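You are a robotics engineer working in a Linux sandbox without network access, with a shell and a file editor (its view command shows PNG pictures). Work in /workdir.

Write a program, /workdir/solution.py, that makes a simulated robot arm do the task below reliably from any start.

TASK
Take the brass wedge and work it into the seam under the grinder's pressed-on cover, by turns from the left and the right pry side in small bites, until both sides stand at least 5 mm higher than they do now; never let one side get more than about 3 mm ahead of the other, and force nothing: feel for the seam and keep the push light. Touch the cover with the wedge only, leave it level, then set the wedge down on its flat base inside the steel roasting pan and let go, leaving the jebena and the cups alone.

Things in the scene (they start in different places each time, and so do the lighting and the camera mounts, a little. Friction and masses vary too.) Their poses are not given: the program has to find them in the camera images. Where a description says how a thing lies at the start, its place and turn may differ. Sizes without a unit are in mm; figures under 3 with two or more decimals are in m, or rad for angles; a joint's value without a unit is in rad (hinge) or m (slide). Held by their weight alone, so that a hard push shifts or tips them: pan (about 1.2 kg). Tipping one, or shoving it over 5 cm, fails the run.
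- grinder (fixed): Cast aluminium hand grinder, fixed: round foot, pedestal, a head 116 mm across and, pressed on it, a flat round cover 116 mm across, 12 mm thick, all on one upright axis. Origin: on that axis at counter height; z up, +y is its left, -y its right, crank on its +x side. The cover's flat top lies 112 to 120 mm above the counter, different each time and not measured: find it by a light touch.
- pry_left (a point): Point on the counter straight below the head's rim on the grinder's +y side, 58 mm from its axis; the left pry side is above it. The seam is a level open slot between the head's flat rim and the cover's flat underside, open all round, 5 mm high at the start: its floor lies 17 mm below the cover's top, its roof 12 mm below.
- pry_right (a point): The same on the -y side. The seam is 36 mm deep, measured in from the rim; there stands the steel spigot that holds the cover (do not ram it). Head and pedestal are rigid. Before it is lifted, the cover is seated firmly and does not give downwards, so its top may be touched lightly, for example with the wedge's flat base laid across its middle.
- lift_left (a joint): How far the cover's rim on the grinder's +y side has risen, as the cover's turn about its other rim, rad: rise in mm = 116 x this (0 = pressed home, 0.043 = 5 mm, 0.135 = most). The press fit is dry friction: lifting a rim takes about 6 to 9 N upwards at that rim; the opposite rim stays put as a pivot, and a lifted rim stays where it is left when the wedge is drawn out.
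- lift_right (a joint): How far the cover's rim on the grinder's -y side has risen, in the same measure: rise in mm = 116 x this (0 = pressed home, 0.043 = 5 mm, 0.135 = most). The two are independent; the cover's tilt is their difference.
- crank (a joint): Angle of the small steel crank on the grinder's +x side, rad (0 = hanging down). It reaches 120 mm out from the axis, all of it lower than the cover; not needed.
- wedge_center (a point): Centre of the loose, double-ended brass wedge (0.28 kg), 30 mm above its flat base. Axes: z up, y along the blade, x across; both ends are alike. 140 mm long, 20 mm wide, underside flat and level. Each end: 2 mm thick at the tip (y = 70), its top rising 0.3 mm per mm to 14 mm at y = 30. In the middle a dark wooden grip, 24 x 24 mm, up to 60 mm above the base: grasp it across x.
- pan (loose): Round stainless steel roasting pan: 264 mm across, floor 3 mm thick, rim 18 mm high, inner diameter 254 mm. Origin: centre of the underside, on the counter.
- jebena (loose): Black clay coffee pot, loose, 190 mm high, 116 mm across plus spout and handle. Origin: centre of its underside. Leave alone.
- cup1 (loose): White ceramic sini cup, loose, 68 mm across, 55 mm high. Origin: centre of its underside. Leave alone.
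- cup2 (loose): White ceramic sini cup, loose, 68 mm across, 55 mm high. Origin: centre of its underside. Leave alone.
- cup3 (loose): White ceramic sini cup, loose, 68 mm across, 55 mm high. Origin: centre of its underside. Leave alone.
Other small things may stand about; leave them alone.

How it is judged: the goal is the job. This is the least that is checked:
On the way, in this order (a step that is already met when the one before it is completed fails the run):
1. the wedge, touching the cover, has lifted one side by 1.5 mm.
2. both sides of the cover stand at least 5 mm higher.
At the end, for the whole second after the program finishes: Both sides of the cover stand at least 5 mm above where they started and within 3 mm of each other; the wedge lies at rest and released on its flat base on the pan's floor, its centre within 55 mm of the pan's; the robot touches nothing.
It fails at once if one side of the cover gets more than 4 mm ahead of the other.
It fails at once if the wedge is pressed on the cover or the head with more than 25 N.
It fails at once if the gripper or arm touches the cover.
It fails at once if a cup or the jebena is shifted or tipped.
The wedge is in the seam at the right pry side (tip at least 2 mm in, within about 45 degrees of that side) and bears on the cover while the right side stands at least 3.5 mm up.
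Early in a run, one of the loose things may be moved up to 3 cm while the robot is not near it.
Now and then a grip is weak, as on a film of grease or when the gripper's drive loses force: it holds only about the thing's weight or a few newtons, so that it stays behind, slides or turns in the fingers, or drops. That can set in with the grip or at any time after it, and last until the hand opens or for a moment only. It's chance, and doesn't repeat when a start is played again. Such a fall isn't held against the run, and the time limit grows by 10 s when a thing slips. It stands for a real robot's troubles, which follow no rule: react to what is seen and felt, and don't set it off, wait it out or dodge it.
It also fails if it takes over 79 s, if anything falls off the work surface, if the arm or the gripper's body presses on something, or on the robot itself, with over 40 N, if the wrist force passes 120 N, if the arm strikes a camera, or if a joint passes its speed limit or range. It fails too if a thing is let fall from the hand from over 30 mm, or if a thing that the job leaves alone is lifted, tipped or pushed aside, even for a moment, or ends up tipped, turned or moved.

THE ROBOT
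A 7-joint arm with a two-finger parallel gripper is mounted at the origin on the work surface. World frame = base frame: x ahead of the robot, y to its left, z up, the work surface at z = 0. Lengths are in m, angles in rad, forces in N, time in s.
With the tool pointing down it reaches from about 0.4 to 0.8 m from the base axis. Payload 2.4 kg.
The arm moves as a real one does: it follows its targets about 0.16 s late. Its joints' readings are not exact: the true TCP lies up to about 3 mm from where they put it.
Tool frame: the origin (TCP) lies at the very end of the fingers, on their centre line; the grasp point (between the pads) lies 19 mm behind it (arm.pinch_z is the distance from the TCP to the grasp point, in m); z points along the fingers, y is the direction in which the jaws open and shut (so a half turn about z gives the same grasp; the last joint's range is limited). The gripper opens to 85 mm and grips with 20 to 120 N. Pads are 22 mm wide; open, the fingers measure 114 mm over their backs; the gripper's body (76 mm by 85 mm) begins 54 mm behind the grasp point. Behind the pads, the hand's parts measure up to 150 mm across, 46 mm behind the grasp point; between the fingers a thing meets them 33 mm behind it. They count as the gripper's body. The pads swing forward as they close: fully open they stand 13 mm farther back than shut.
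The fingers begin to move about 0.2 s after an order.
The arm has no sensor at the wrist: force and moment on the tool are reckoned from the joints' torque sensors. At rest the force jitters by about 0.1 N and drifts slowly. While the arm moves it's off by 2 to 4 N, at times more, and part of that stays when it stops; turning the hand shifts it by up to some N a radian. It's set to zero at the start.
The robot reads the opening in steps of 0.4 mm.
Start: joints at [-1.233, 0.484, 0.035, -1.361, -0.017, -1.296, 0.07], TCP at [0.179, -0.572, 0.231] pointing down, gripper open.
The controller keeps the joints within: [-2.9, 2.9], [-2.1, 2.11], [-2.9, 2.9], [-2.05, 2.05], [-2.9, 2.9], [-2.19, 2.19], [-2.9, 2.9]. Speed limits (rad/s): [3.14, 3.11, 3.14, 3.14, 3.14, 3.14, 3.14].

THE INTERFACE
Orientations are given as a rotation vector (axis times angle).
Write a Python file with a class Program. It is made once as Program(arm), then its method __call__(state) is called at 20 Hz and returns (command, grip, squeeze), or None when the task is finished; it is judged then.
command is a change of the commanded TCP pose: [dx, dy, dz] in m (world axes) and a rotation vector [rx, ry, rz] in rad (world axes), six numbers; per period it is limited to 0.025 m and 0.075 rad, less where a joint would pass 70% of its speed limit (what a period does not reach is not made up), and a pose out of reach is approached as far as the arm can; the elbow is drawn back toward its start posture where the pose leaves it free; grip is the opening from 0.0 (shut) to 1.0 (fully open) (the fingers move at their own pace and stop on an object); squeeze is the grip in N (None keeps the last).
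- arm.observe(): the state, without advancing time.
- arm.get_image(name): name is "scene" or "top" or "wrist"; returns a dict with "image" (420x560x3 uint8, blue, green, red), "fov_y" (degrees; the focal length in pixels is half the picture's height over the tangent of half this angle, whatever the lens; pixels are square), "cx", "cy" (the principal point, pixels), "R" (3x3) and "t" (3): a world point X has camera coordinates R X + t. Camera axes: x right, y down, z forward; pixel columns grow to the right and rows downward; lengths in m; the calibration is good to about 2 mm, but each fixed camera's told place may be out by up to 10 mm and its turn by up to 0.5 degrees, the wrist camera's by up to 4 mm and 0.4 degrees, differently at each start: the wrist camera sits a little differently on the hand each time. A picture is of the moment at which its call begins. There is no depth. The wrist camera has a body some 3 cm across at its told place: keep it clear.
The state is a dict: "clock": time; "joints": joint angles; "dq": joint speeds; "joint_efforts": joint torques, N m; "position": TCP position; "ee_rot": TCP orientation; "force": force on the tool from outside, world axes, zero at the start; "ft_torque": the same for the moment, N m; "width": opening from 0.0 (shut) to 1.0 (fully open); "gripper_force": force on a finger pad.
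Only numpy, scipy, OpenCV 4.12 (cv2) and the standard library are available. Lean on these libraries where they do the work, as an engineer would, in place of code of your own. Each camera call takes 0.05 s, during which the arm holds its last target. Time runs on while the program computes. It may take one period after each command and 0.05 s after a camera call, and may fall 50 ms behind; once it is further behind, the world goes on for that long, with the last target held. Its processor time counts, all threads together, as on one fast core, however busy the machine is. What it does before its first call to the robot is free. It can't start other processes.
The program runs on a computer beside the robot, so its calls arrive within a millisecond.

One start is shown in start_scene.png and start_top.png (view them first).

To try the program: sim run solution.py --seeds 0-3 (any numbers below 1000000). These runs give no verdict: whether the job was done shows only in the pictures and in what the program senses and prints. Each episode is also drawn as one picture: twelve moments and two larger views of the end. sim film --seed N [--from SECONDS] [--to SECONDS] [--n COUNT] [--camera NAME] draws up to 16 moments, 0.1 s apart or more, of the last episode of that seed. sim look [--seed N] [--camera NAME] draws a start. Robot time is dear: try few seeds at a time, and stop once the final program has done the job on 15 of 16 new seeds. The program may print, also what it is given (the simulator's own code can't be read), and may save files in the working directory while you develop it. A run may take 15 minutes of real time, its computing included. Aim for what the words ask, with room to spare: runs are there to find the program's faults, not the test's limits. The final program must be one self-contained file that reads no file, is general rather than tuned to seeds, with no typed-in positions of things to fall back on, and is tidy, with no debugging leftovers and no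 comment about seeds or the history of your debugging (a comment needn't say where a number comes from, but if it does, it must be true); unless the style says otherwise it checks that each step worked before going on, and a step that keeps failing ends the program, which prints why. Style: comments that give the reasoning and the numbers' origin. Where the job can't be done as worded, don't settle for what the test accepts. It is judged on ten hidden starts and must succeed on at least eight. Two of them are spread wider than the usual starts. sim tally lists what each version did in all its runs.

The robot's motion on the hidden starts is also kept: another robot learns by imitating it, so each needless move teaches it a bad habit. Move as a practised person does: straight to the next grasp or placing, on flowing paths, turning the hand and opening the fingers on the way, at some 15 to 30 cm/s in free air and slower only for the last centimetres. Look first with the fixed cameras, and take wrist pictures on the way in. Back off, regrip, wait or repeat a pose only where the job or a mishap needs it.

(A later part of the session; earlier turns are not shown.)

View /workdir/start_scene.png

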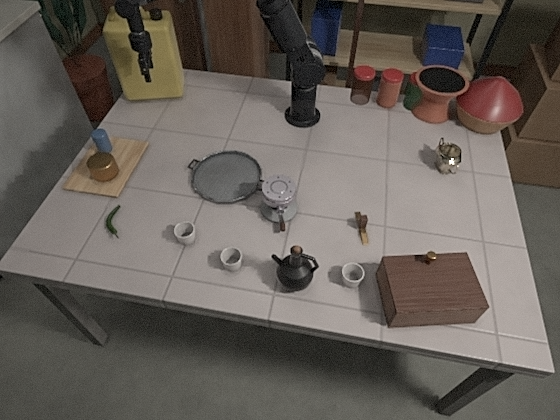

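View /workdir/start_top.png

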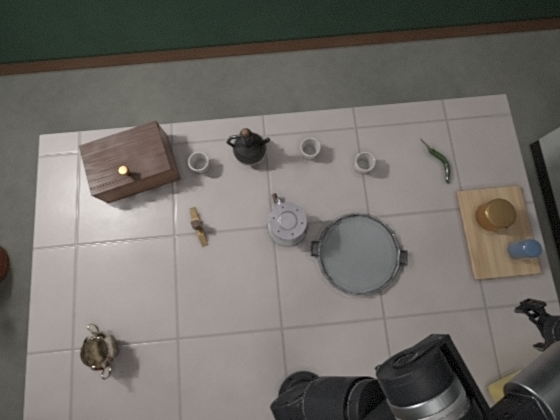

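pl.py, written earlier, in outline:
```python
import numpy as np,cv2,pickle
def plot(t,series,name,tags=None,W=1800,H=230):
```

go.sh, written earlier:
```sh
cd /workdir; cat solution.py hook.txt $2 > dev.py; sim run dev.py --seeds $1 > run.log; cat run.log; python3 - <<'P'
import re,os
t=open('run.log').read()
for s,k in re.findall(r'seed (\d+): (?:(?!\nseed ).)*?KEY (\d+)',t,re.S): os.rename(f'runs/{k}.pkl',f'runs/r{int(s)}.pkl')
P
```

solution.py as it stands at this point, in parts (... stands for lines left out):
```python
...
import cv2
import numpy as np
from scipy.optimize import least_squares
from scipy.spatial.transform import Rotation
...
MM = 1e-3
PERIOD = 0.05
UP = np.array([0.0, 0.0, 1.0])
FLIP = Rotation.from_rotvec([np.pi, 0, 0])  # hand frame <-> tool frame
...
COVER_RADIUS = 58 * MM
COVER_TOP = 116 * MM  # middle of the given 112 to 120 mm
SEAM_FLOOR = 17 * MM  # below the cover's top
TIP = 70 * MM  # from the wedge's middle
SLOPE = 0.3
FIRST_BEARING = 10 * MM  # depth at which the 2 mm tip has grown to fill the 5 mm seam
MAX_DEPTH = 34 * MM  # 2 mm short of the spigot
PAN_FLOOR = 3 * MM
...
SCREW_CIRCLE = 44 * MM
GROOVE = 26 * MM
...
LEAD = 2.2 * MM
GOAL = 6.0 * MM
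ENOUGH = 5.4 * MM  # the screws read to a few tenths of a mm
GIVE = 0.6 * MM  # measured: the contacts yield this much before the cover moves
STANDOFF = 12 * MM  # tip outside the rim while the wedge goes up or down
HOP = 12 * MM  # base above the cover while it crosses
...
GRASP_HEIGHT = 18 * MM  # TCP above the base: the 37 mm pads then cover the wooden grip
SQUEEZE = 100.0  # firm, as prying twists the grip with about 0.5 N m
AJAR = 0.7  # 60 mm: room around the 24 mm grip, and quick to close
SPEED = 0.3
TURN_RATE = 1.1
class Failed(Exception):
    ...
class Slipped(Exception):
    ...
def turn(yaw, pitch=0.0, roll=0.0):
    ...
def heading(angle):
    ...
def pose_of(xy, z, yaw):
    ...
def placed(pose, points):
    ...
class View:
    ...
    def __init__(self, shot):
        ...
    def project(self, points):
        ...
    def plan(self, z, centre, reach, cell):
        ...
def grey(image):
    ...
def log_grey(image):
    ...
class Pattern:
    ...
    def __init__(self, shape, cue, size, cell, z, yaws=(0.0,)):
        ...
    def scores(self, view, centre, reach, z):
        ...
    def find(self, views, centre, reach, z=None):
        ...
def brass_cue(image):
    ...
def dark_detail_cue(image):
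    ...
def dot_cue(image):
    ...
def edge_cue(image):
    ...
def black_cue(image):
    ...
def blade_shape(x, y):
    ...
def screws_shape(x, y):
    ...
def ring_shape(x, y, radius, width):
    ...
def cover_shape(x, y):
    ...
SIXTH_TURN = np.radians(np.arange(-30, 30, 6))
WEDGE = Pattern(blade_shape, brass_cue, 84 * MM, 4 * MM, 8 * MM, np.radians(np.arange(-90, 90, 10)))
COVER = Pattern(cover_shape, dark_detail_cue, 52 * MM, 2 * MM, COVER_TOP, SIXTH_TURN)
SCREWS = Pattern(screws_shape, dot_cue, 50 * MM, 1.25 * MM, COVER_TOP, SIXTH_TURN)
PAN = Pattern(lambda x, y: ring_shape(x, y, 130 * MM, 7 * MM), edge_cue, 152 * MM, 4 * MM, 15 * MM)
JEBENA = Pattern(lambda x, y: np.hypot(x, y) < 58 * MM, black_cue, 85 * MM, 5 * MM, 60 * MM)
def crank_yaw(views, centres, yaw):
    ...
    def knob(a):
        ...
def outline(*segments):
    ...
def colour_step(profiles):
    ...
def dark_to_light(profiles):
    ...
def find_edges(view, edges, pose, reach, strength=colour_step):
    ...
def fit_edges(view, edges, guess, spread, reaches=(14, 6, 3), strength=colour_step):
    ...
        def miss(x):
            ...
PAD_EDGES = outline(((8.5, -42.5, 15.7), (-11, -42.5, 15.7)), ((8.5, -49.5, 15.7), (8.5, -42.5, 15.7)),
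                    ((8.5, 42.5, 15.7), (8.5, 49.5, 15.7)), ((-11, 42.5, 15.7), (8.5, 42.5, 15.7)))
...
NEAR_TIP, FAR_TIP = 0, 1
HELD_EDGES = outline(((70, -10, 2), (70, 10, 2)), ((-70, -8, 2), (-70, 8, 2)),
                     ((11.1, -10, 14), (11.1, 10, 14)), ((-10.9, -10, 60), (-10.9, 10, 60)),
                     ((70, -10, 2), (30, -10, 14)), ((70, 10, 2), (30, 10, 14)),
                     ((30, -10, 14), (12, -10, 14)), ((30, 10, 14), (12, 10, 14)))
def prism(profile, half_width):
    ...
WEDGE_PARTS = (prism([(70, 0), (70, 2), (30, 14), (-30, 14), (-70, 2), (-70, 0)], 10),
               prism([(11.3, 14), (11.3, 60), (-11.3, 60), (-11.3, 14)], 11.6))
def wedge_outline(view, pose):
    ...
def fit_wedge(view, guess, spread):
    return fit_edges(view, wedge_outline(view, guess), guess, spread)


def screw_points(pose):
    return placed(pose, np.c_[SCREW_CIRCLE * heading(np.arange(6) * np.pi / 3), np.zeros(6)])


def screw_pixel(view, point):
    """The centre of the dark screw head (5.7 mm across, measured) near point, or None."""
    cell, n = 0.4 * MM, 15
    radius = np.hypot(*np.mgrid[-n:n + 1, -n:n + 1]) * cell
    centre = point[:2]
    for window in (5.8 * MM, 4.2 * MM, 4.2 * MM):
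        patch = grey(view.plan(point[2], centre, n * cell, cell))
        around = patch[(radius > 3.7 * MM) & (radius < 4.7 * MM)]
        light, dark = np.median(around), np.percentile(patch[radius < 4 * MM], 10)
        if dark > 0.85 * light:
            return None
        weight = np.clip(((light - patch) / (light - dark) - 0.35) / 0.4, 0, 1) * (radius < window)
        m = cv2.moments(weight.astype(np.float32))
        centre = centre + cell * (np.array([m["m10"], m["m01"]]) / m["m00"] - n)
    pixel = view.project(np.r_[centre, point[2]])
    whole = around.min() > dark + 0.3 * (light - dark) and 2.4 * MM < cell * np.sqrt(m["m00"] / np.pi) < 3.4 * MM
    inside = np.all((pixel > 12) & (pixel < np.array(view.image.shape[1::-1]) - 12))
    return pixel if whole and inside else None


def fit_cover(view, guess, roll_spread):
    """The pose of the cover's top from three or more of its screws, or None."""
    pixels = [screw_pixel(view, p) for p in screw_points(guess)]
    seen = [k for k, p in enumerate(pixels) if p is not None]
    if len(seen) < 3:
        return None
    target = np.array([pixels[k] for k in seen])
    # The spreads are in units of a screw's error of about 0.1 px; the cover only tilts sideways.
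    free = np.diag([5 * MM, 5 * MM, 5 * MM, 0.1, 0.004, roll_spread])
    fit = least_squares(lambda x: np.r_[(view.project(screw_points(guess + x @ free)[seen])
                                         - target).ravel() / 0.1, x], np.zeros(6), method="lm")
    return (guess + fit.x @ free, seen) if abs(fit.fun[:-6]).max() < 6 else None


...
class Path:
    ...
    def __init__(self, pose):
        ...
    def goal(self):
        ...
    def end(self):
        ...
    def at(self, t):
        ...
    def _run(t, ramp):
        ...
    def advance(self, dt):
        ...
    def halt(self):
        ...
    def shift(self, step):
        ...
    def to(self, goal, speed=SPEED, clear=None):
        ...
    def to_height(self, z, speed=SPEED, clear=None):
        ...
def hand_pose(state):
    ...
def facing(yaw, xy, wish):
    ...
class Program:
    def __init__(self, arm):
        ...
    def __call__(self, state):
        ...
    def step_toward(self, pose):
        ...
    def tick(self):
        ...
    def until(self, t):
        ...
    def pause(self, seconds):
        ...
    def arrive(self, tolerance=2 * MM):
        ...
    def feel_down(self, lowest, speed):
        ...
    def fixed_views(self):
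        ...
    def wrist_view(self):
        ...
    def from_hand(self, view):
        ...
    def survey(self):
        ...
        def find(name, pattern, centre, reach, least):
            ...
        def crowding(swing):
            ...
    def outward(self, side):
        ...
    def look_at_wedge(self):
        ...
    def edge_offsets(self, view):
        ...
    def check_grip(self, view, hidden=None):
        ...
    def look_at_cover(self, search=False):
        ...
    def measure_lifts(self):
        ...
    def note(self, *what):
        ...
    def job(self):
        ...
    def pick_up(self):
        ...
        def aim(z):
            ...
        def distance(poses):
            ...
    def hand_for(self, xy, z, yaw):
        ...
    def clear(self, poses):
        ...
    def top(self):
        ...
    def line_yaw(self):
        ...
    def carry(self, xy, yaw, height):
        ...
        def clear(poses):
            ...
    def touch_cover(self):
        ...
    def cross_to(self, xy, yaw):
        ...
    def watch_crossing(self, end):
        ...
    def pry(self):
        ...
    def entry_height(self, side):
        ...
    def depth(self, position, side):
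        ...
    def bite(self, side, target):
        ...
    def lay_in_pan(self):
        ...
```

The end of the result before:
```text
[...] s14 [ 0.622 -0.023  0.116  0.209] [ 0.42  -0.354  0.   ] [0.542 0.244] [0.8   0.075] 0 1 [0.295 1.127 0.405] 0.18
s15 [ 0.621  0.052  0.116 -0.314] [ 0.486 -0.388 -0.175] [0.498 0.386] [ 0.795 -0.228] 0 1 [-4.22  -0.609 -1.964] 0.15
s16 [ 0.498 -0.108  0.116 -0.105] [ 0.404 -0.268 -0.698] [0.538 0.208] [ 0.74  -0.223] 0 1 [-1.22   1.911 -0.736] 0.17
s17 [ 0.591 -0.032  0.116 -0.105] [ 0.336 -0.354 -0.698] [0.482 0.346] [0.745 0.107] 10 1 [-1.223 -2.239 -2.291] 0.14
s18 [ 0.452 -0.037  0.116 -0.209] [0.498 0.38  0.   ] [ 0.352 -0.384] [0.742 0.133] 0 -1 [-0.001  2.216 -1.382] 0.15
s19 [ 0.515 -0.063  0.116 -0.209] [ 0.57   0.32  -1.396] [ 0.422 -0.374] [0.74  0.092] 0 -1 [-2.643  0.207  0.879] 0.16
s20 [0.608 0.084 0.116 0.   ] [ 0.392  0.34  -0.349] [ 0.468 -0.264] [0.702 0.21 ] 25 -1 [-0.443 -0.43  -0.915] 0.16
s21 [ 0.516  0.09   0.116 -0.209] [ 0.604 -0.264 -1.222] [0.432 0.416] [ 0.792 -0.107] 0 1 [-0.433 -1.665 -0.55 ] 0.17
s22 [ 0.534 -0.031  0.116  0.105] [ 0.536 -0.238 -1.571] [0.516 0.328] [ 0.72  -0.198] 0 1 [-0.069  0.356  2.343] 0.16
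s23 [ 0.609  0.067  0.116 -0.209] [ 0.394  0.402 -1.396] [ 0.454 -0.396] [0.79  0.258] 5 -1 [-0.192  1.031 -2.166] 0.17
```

```bash
cd /workdir; bash go.sh 0-1; cat > pr.py <<'E'
import sys
from pl import *
from scipy.spatial.transform import Rotation as Ro
d=pickle.load(open(f'runs/r{sys.argv[1]}.pkl','rb'));t0,t1=(float(a) for a in sys.argv[2:4]) if len(sys.argv)>3 else (0,99)
L=[l for l in d['log'] if t0<=l['clock']<=t1];G=lambda k:np.array([l[k] for l in L]);I=d['info'];c=I['cover']
held=[w[1] for t,w in I['notes'] if w[0]=='held'][-1]
R=Ro.from_euler('z',c[3]+I['swing']).as_matrix();o=np.r_[c[:2],(I['floor'] or .1)-held[2]];P=(G('position')-o)@R*1e3;C=(G('cmd')[:,:3]-o)@R*1e3
sp=np.linalg.norm(np.gradient(G('position'),G('clock'),axis=0),axis=1)
plot(G('clock'),[('F',G('force')@R),('speed, yaw/10',np.c_[sp,G('cmd')[:,3]/10]),('pos',P),('depth',np.clip(np.c_[128-abs(P[:,1]),128-abs(C[:,1])],-15,36)),('z',np.clip(np.c_[P[:,2],C[:,2]],-2,4)),('w',np.c_[G('width')*85,G('gripper_force')])],'p.png',[l['tag'] for l in L])
E
python3 pr.py 0
```

View /workdir/p.png

```text
seed 0: ran (34.35 s)
  peaks (forces smoothed over 0.04 s; joint_speed as a share of its limit): {'wrist_N': 12.15, 'joint_speed': 0.3}
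  printed:
    4.30 held [ -0.69  -0.16 -19.92   4.39   0.     0.  ] 1.0 [  97.6  -602.94  -50.07  250.89] [ 537.91 -319.42   18.7 ]
    5.85 cover [ 488.47 -106.3   117.08 -284.61   -2.28   -0.29]
    6.30 cover [ 488.49 -106.26  117.1  -284.28   -2.34    1.65]
    7.30 touch 115.87 -1.23
    11.35 bite 1 2.2 19.08 [ 1.4   5.91 -2.32] 6.07 0.0
    12.65 lifts {1: 2.58, -1: -0.09} [0, 1, 2, 3, 4, 5]
    16.75 bite -1 4.78 27.63 [-1.53 -4.61 -4.59] 4.85 -0.18
    18.35 lifts {1: 2.85, -1: 4.89} [0, 3, 4, 5]
    22.40 bite 1 6.0 31.11 [ 1.22  6.09 -2.45] 6.19 0.0
    23.80 lifts {1: 6.09, -1: 5.31} [0, 1, 2, 3, 4, 5]
    28.00 bite -1 6.0 31.54 [-1.5  -5.7  -4.75] 5.89 -0.05
    29.65 lifts {1: 6.14, -1: 6.42} [0, 3, 5]
    31.85 pan 1.94
    Done: the cover is up by 6.1 mm on the left and 6.4 mm on the right.
    KEY 915321
seed 1: ran (35.9 s)
  peaks (forces smoothed over 0.04 s; joint_speed as a share of its limit): {'wrist_N': 11.37, 'joint_speed': 0.2}
  printed:
    6.10 held [  0.21   0.11 -19.19  -3.45   0.     0.  ] 1.0 [ -12.5  -459.82  243.51  186.66] [578.99 292.01  18.42]
    7.75 cover [601.24  48.02 118.22 275.65   1.28   1.04]
    8.20 cover [601.17  48.17 118.16 275.02   1.96   7.  ]
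    9.10 touch 117.95 -0.21
    13.00 bite -1 2.2 19.39 [ 0.11 -3.71 -6.16] 3.6 -0.3
    14.55 lifts {1: 0.02, -1: 2.45} [0, 2, 3, 4, 5]
    18.25 bite 1 4.65 27.03 [-0.67  4.53 -1.04] 4.54 0.0
    19.60 lifts {1: 5.12, -1: 3.5} [0, 1, 2, 3, 4, 5]
    23.80 bite -1 6.0 31.44 [ 1.03 -1.87 -6.78] 2.07 -0.48
    25.50 lifts {1: 5.58, -1: 5.97} [0, 3, 4, 5]
    29.40 bite 1 6.0 30.78 [-0.83  5.27 -2.92] 5.3 0.0
    30.80 lifts {1: 6.45, -1: 7.31} [0, 1, 3, 4, 5]
    33.40 pan 2.26
    Done: the cover is up by 6.4 mm on the left and 6.0 mm on the right.
    KEY 189674
seed 0 drawn, picture: /workdir/pics/film_34_0.png
seed 1 drawn, picture: /workdir/pics/film_34_1.png
2 run
```

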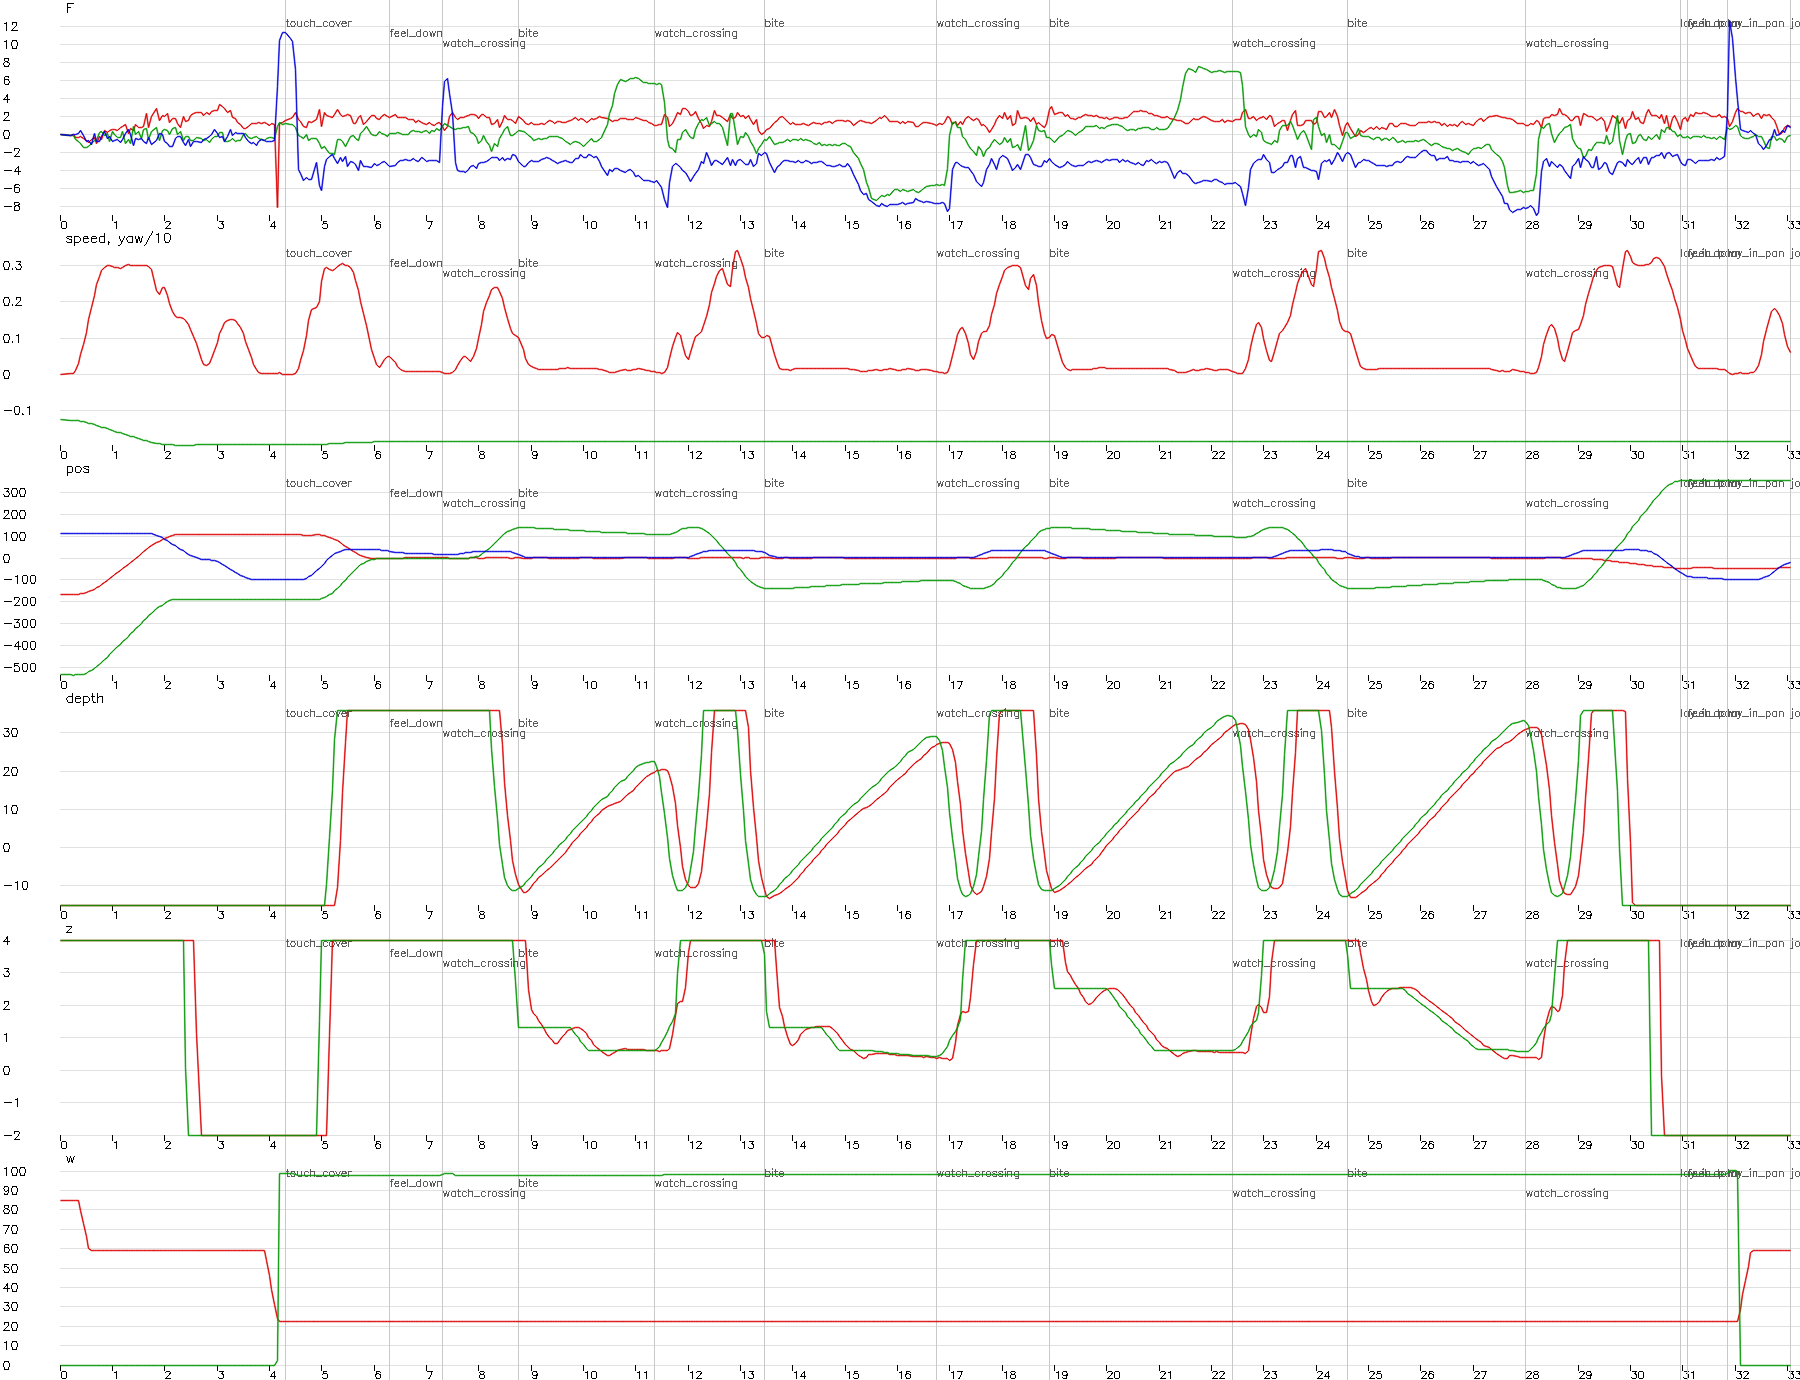

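View /workdir/pics/film_34_1.png

```bash
cd /workdir; cat > an.py <<'E'
import sys,pickle,numpy as np,solution as S,cv2
from scipy.optimize import least_squares
from pl import sheet
np.set_printoptions(suppress=True,precision=2,linewidth=200)
o=[]
for sd in sys.argv[1:]:
  d=pickle.load(open(f'runs/r{sd}.pkl','rb'));I=d['info'];cov=I['cover'];L=d['log'];T=np.array([l['clock'] for l in L]);V=np.gradient(np.array([l['position'] for l in L]),T,axis=0)
  print('seed',sd)
  for c in d['pics']:
    if c['name']!='wrist' or c['tag'] in('job','pick_up'): continue
    v=S.View(c);v.t=v.t+I['mount_error'];t=c['st']['clock']
    lift=max([0]+[np.mean(list(w[1].values())) for tt,w in I['notes'] if w[0]=='lifts' and tt<t+.2])
    g=cov+[0,0,lift,0,0,0];px=[S.screw_pixel(v,p) for p in S.screw_points(g)];s=''
    for pair in((1,2),(0,3),(4,5)):
        if all(px[k] is not None for k in pair):
            uv=np.array([px[k] for k in pair]);r=least_squares(lambda x:(v.project(S.screw_points(np.r_[x,0,0])[list(pair)])-uv).ravel(),g[:4])
            s+=f' {pair} {(S.turn(cov[3]).T@(r.x-cov[:4])[:3])*1e3}'
    if s: print('%.2f'%t,c['tag'][:6],'y %.0f v %.2f'%(((c['st']['position'][:2]-cov[:2])@S.heading(cov[3]+np.pi/2))*1e3,V[np.argmin(abs(T-t))][1]),s)
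    if c['tag']=='watch_crossing': o.append(c['image'])
sheet(o[:12],'m.png')
E
python3 an.py 0 1
```

View /workdir/m.png

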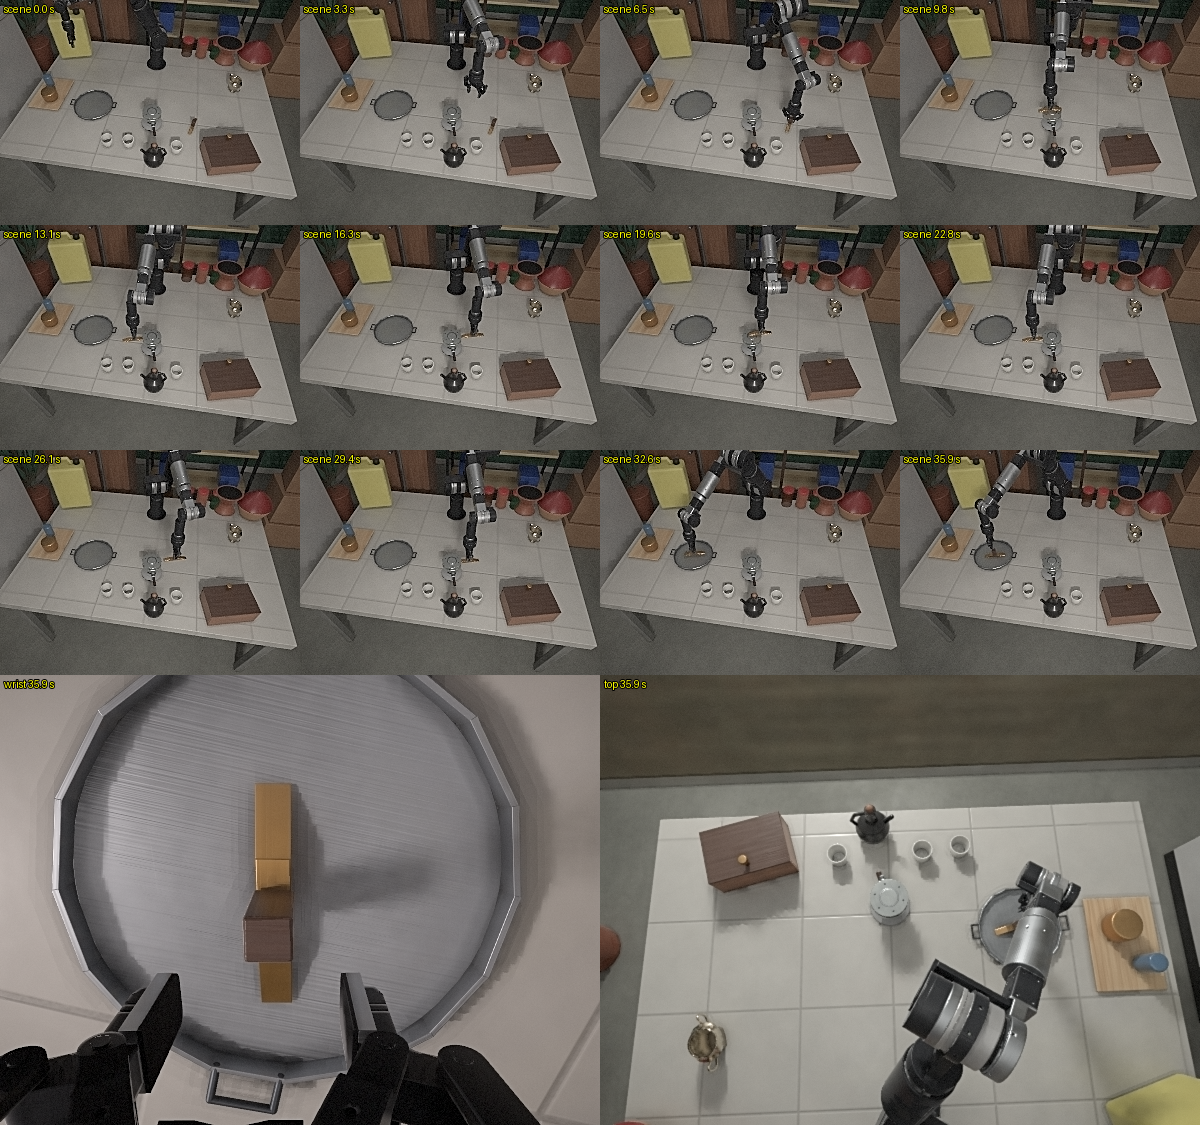

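```text
seed 0
seed 1
Traceback (most recent call last):
  File "/workdir/an.py", line 20, in <module>
    sheet(o[:12],'m.png')
    ~~~~~^^^^^^^^^^^^^^^^
  File "/workdir/pl.py", line 24, in sheet
    cv2.imwrite(name,np.vstack([np.hstack(ims[i:i+n]) for i in range(0,len(ims),n)]))
                     ~~~~~~~~~^^^^^^^^^^^^^^^^^^^^^^^^^^^^^^^^^^^^^^^^^^^^^^^^^^^^^^
ValueError: need at least one array to concatenate
```

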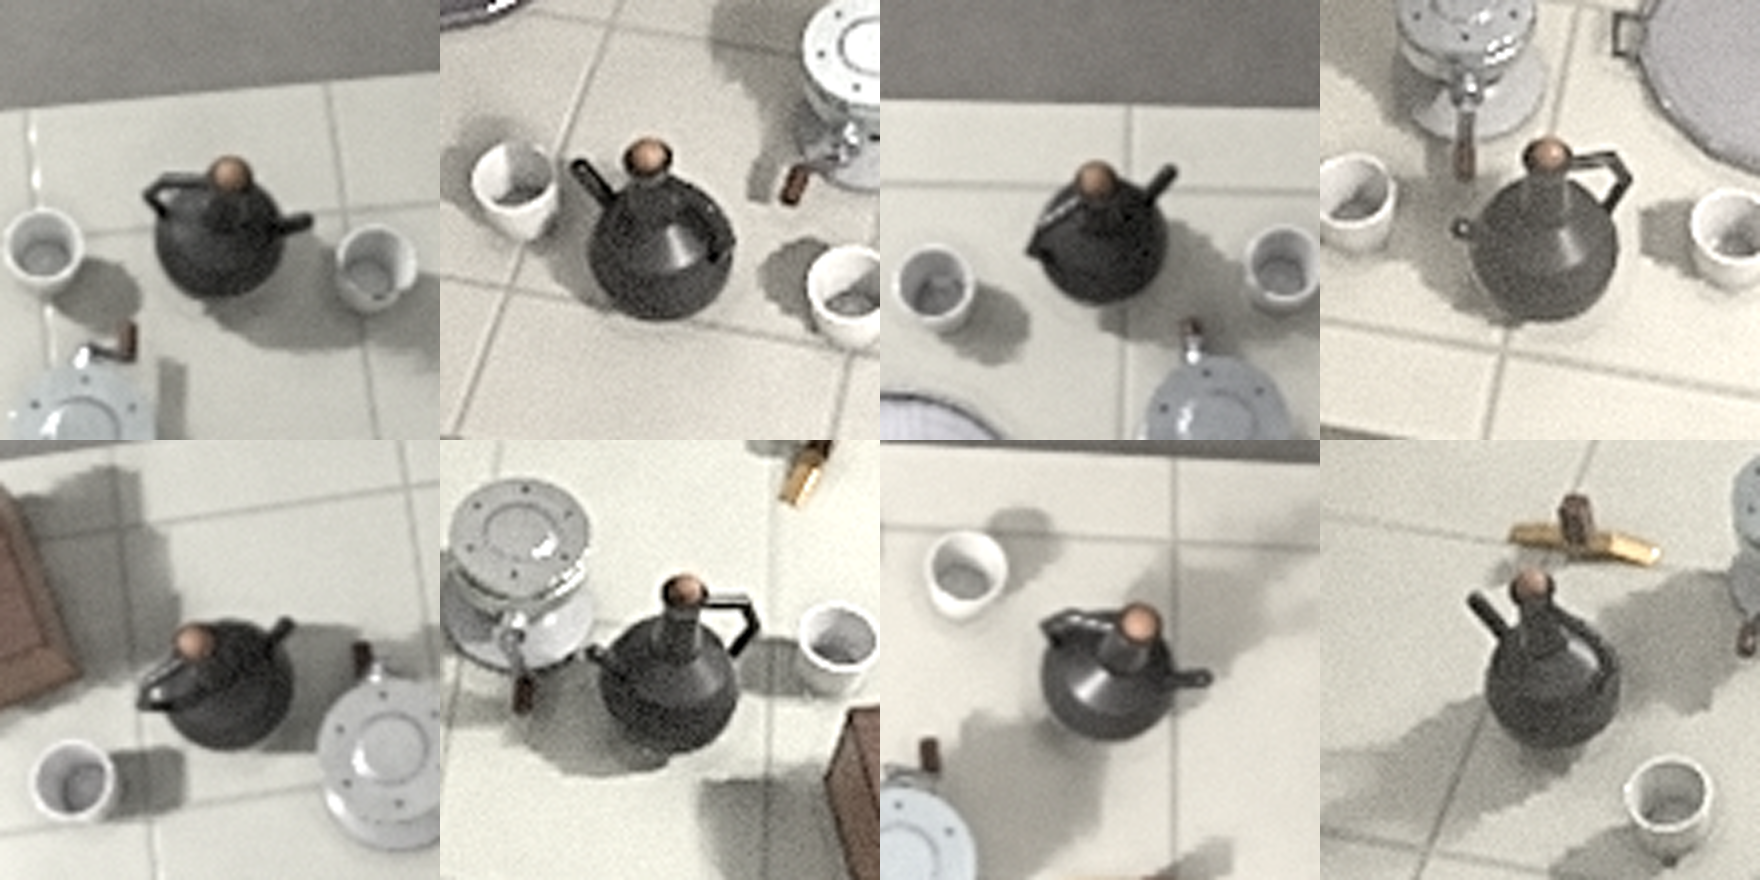

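```bash
cd /workdir; sed -i "s/^    if c\['name'\]!='wrist' or/    c['tag']=L[np.argmin(abs(T-c['st']['clock']))]['tag']\n    if c['name']!='wrist' or/" an.py; python3 an.py 0 1
```

View /workdir/m.png

```text
seed 0
5.85 touch_ y -17 v 0.13  (0, 3) [ 0.02 -0.12  0.09] (4, 5) [-0.07  0.02 -0.18]
6.30 feel_d y -2 v 0.00  (0, 3) [ 0.02 -0.04  0.09] (4, 5) [-0.01  0.04 -0.22]
8.75 bite y 138 v 0.04  (1, 2) [ 0.85 -0.19  0.22]
10.35 bite y 118 v -0.01  (1, 2) [ 0.64 -0.2  -0.03]
10.70 bite y 116 v -0.01  (1, 2) [ 0.62 -0.21  0.11]
11.05 bite y 112 v -0.01  (1, 2) [ 0.64 -0.28  1.25]
12.65 watch_ y 49 v -0.28  (1, 2) [ 0.38 -0.15  1.84] (0, 3) [ 0.34 -0.32  1.26] (4, 5) [ 0.26 -0.29  0.43]
18.35 watch_ y 24 v 0.29  (0, 3) [ 0.21 -0.02  3.99] (4, 5) [0.15 0.06 4.39]
19.00 bite y 140 v 0.01  (1, 2) [ 0.83 -0.07  3.43]
21.20 bite y 109 v -0.01  (1, 2) [ 0.59 -0.09  3.26]
21.55 bite y 107 v -0.01  (1, 2) [ 0.59 -0.11  3.35]
21.90 bite y 102 v -0.01  (1, 2) [ 0.55 -0.2   4.34]
22.30 bite y 97 v -0.01  (1, 2) [ 0.55 -0.35  5.71] (0, 3) [ 0.49 -0.37  5.58]
23.80 watch_ y 49 v -0.28  (1, 2) [ 0.43 -0.21  5.65] (0, 3) [ 0.33 -0.41  5.76] (4, 5) [ 0.29 -0.37  5.46]
29.65 watch_ y 23 v 0.29  (0, 3) [ 0.22 -0.23  6.44]
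seed 1
7.75 touch_ y 20 v -0.12  (0, 3) [ 0.01 -0.13  0.02]
8.20 feel_d y 2 v -0.02  (0, 3) [-0.03 -0.01  0.05] (4, 5) [ 0.05  0.1  -0.74]
14.55 watch_ y 26 v 0.29  (0, 3) [0.29 0.15 1.21] (4, 5) [0.29 0.09 1.75]
16.80 bite y 119 v -0.01  (1, 2) [ 0.71 -0.2   0.52]
17.15 bite y 116 v -0.01  (1, 2) [ 0.71 -0.17  0.58]
17.55 bite y 111 v -0.01  (1, 2) [ 0.65 -0.24  1.85]
17.90 bite y 107 v -0.01  (1, 2) [ 0.67 -0.36  3.27]
19.60 watch_ y 51 v -0.28  (1, 2) [ 0.5  -0.19  4.41] (0, 3) [ 0.35 -0.4   4.08] (4, 5) [ 0.3  -0.55  3.5 ]
25.50 watch_ y 26 v 0.29  (0, 3) [ 0.31 -0.05  5.67] (4, 5) [ 0.25 -0.14  5.77]
28.85 bite y 102 v -0.01  (1, 2) [ 0.7  -0.32  5.56]
29.25 bite y 99 v -0.01  (1, 2) [ 0.7  -0.31  5.64] (0, 3) [ 0.57 -0.46  6.23]
30.80 watch_ y 56 v -0.29  (0, 3) [ 0.31 -0.23  6.62] (4, 5) [ 0.35 -0.31  6.63]
/workdir/solution.py:334: RuntimeWarning: divide by zero encountered in divide
  weight = np.clip(((light - patch) / (light - dark) - 0.35) / 0.4, 0, 1) * (radius < window)
/workdir/solution.py:334: RuntimeWarning: invalid value encountered in divide
  weight = np.clip(((light - patch) / (light - dark) - 0.35) / 0.4, 0, 1) * (radius < window)
```

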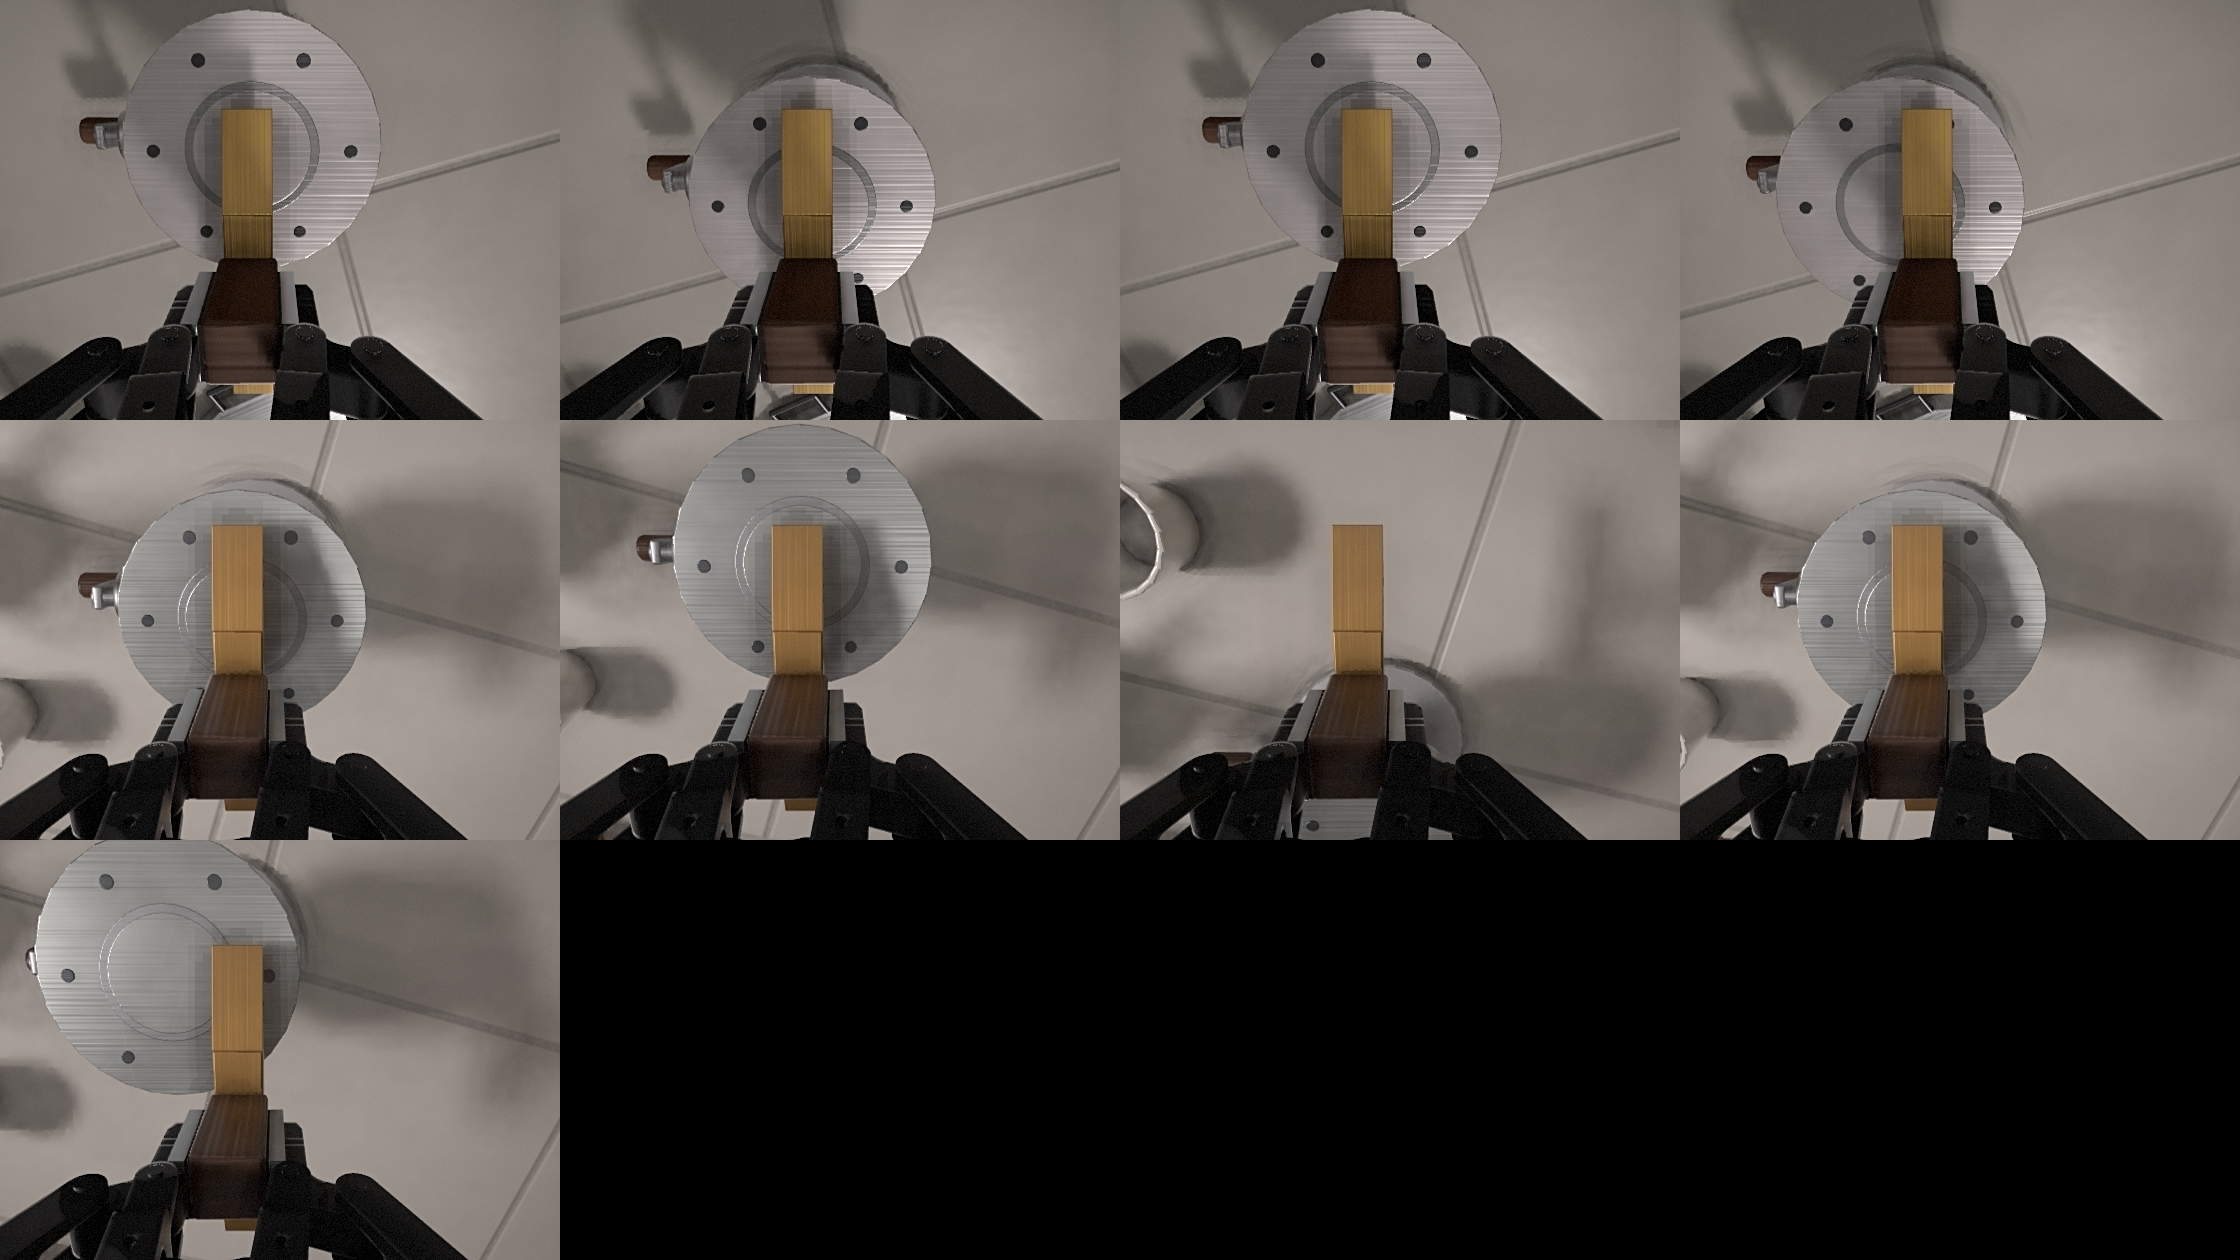

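```bash
cd /workdir; python3 - <<'E'
s=open('solution.py').read()
a=s.index('def screw_pixel');b=s.index('def fit_cover')
s=s[:a]+'''def screw_pixel(view, point):
    """The centre of the dark screw head (5.7 mm across, measured) near point, or None."""
    cell, n = 0.2 * MM, 36
    patch = cv2.GaussianBlur(grey(view.plan(point[2], point[:2], n * cell, cell)), (0, 0), 1.5)
    head = (np.hypot(*np.mgrid[-20:21, -20:21]) * cell < 2.85 * MM).astype(np.float32)
    centre = np.array(cv2.minMaxLoc(cv2.matchTemplate(patch, head, cv2.TM_CCOEFF))[2]) + 20.0
    # A circle through the steepest rise on each ray is not drawn aside by shadows, as a centroid is.
    rays, radii = heading(np.arange(24) * np.pi / 12), np.arange(8, 21)
    circle = np.c_[rays, np.ones(len(rays))]
    for _ in range(2):
        probes = (centre + rays[:, None] * radii[:, None]).astype(np.float32)
        levels = cv2.remap(patch, probes, None, cv2.INTER_LINEAR, borderMode=cv2.BORDER_REPLICATE)
        rise = np.diff(levels, axis=1)
        weight = np.maximum(rise - 0.5 * rise.max(axis=1, keepdims=True), 0) + 1e-9
        edge = weight @ (radii[1:] - 0.5) / weight.sum(axis=1)
        fit = np.linalg.lstsq(circle, edge, rcond=None)[0]
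        centre = centre + fit[:2]
    pixel = view.project(point + np.r_[(centre - n) * cell, 0])
    is_round = np.std(edge - circle @ fit) * cell < 0.2 * MM and abs(fit[2] * cell - 2.85 * MM) < 0.35 * MM
    is_dark = np.median(levels[:, 0]) < 0.92 * np.median(levels[:, -1])
    inside = np.all((pixel > 12) & (pixel < np.array(view.image.shape[1::-1]) - 12))
    return pixel if is_round and is_dark and inside else None


'''+s[b:]
open('solution.py','w').write(s)
E
cat >> an.py <<'E'
E
python3 - <<'E'
s=open('/workdir/an.py').read()
s=s.replace("    if s: print","    f=S.fit_cover(v,g,.05)\n    if f: s+=' || %s %s L %.2f R %.2f'%(f[1],(f[0]-[*cov[:4],0,0])[[2,4,5]]*1e3,(f[0][2]-cov[2]+f[0][5]*.058)*1e3,(f[0][2]-cov[2]-f[0][5]*.058)*1e3)\n    if s: print").replace("*1e3}'","[2]*1e3:.2f}'").replace("[:3])[2]","[:3])[2]")
open('/workdir/an.py','w').write(s)
E
python3 an.py 0 1
```

```text
seed 0
5.85 touch_ y -17 v 0.13  (0, 3) 0.14 (4, 5) 0.12 || [0, 3, 4, 5] [ 0.14 -0.1   1.11] L 0.21 R 0.08
6.30 feel_d y -2 v 0.00  (0, 3) 0.13 (4, 5) 0.19 || [0, 3, 4, 5] [0.23 1.3  4.44] L 0.49 R -0.03
8.75 bite y 138 v 0.04  (1, 2) 0.08
10.35 bite y 118 v -0.01  (1, 2) 0.04
10.70 bite y 116 v -0.01  (1, 2) 0.15
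11.05 bite y 112 v -0.01  (1, 2) 1.29
12.65 watch_ y 49 v -0.28  (1, 2) 2.49 (0, 3) 1.31 (4, 5) 0.45 || [0, 1, 2, 3, 4, 5] [ 1.31 -2.86 27.17] L 2.89 R -0.26
18.35 watch_ y 24 v 0.29  (0, 3) 4.01 (4, 5) 4.66 || [0, 3, 4, 5] [  4.04  -0.27 -14.82] L 3.18 R 4.90
19.00 bite y 140 v 0.01  (1, 2) 3.34
21.20 bite y 109 v -0.01  (1, 2) 3.31
21.55 bite y 107 v -0.01  (1, 2) 3.36
21.90 bite y 102 v -0.01  (1, 2) 4.46
22.30 bite y 97 v -0.01  (1, 2) 5.78 (0, 3) 5.52 || [0, 1, 2, 3] [5.52 0.47 7.63] L 5.96 R 5.08
23.80 watch_ y 49 v -0.28  (1, 2) 6.11 (0, 3) 5.80 (4, 5) 5.43 || [0, 1, 2, 3, 4, 5] [ 5.75 -2.27 10.77] L 6.38 R 5.13
29.65 watch_ y 23 v 0.29  (0, 3) 6.43 || [0, 1, 3, 5] [ 6.37 -2.26 -2.15] L 6.25 R 6.50
seed 1
7.75 touch_ y 20 v -0.12  (0, 3) 0.18 || [0, 3, 4] [0.19 1.88 9.13] L 0.72 R -0.34
8.20 feel_d y 2 v -0.02  (0, 3) 0.15 (4, 5) -0.06 || [0, 3, 4, 5] [0.21 2.7  7.3 ] L 0.63 R -0.22
14.55 watch_ y 26 v 0.29  (0, 3) 1.62 (4, 5) 2.37 || [0, 2, 3, 4, 5] [  1.66   2.08 -21.03] L 0.44 R 2.88
16.80 bite y 119 v -0.01  (1, 2) 0.67
17.15 bite y 116 v -0.01  (1, 2) 0.72
17.55 bite y 111 v -0.01  (1, 2) 1.98
17.90 bite y 107 v -0.01  (1, 2) 3.30
19.60 watch_ y 51 v -0.28  (1, 2) 5.06 (0, 3) 4.37 (4, 5) 3.58 || [0, 1, 2, 3, 4, 5] [ 4.47  0.57 22.27] L 5.76 R 3.18
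25.50 watch_ y 26 v 0.29  (0, 3) 6.11 (4, 5) 6.23 || [0, 2, 3, 4, 5] [ 6.14  1.91 -7.05] L 5.73 R 6.55
28.85 bite y 102 v -0.01  (1, 2) 5.69
29.25 bite y 99 v -0.01  (1, 2) 5.70 (0, 3) 6.31 || [0, 1, 2, 3] [  6.36   1.14 -11.9 ] L 5.67 R 7.05
30.80 watch_ y 56 v -0.29  (0, 3) 6.62 (4, 5) 6.92 || [0, 1, 3, 4, 5] [ 6.83  2.45 -2.39] L 6.69 R 6.97
```

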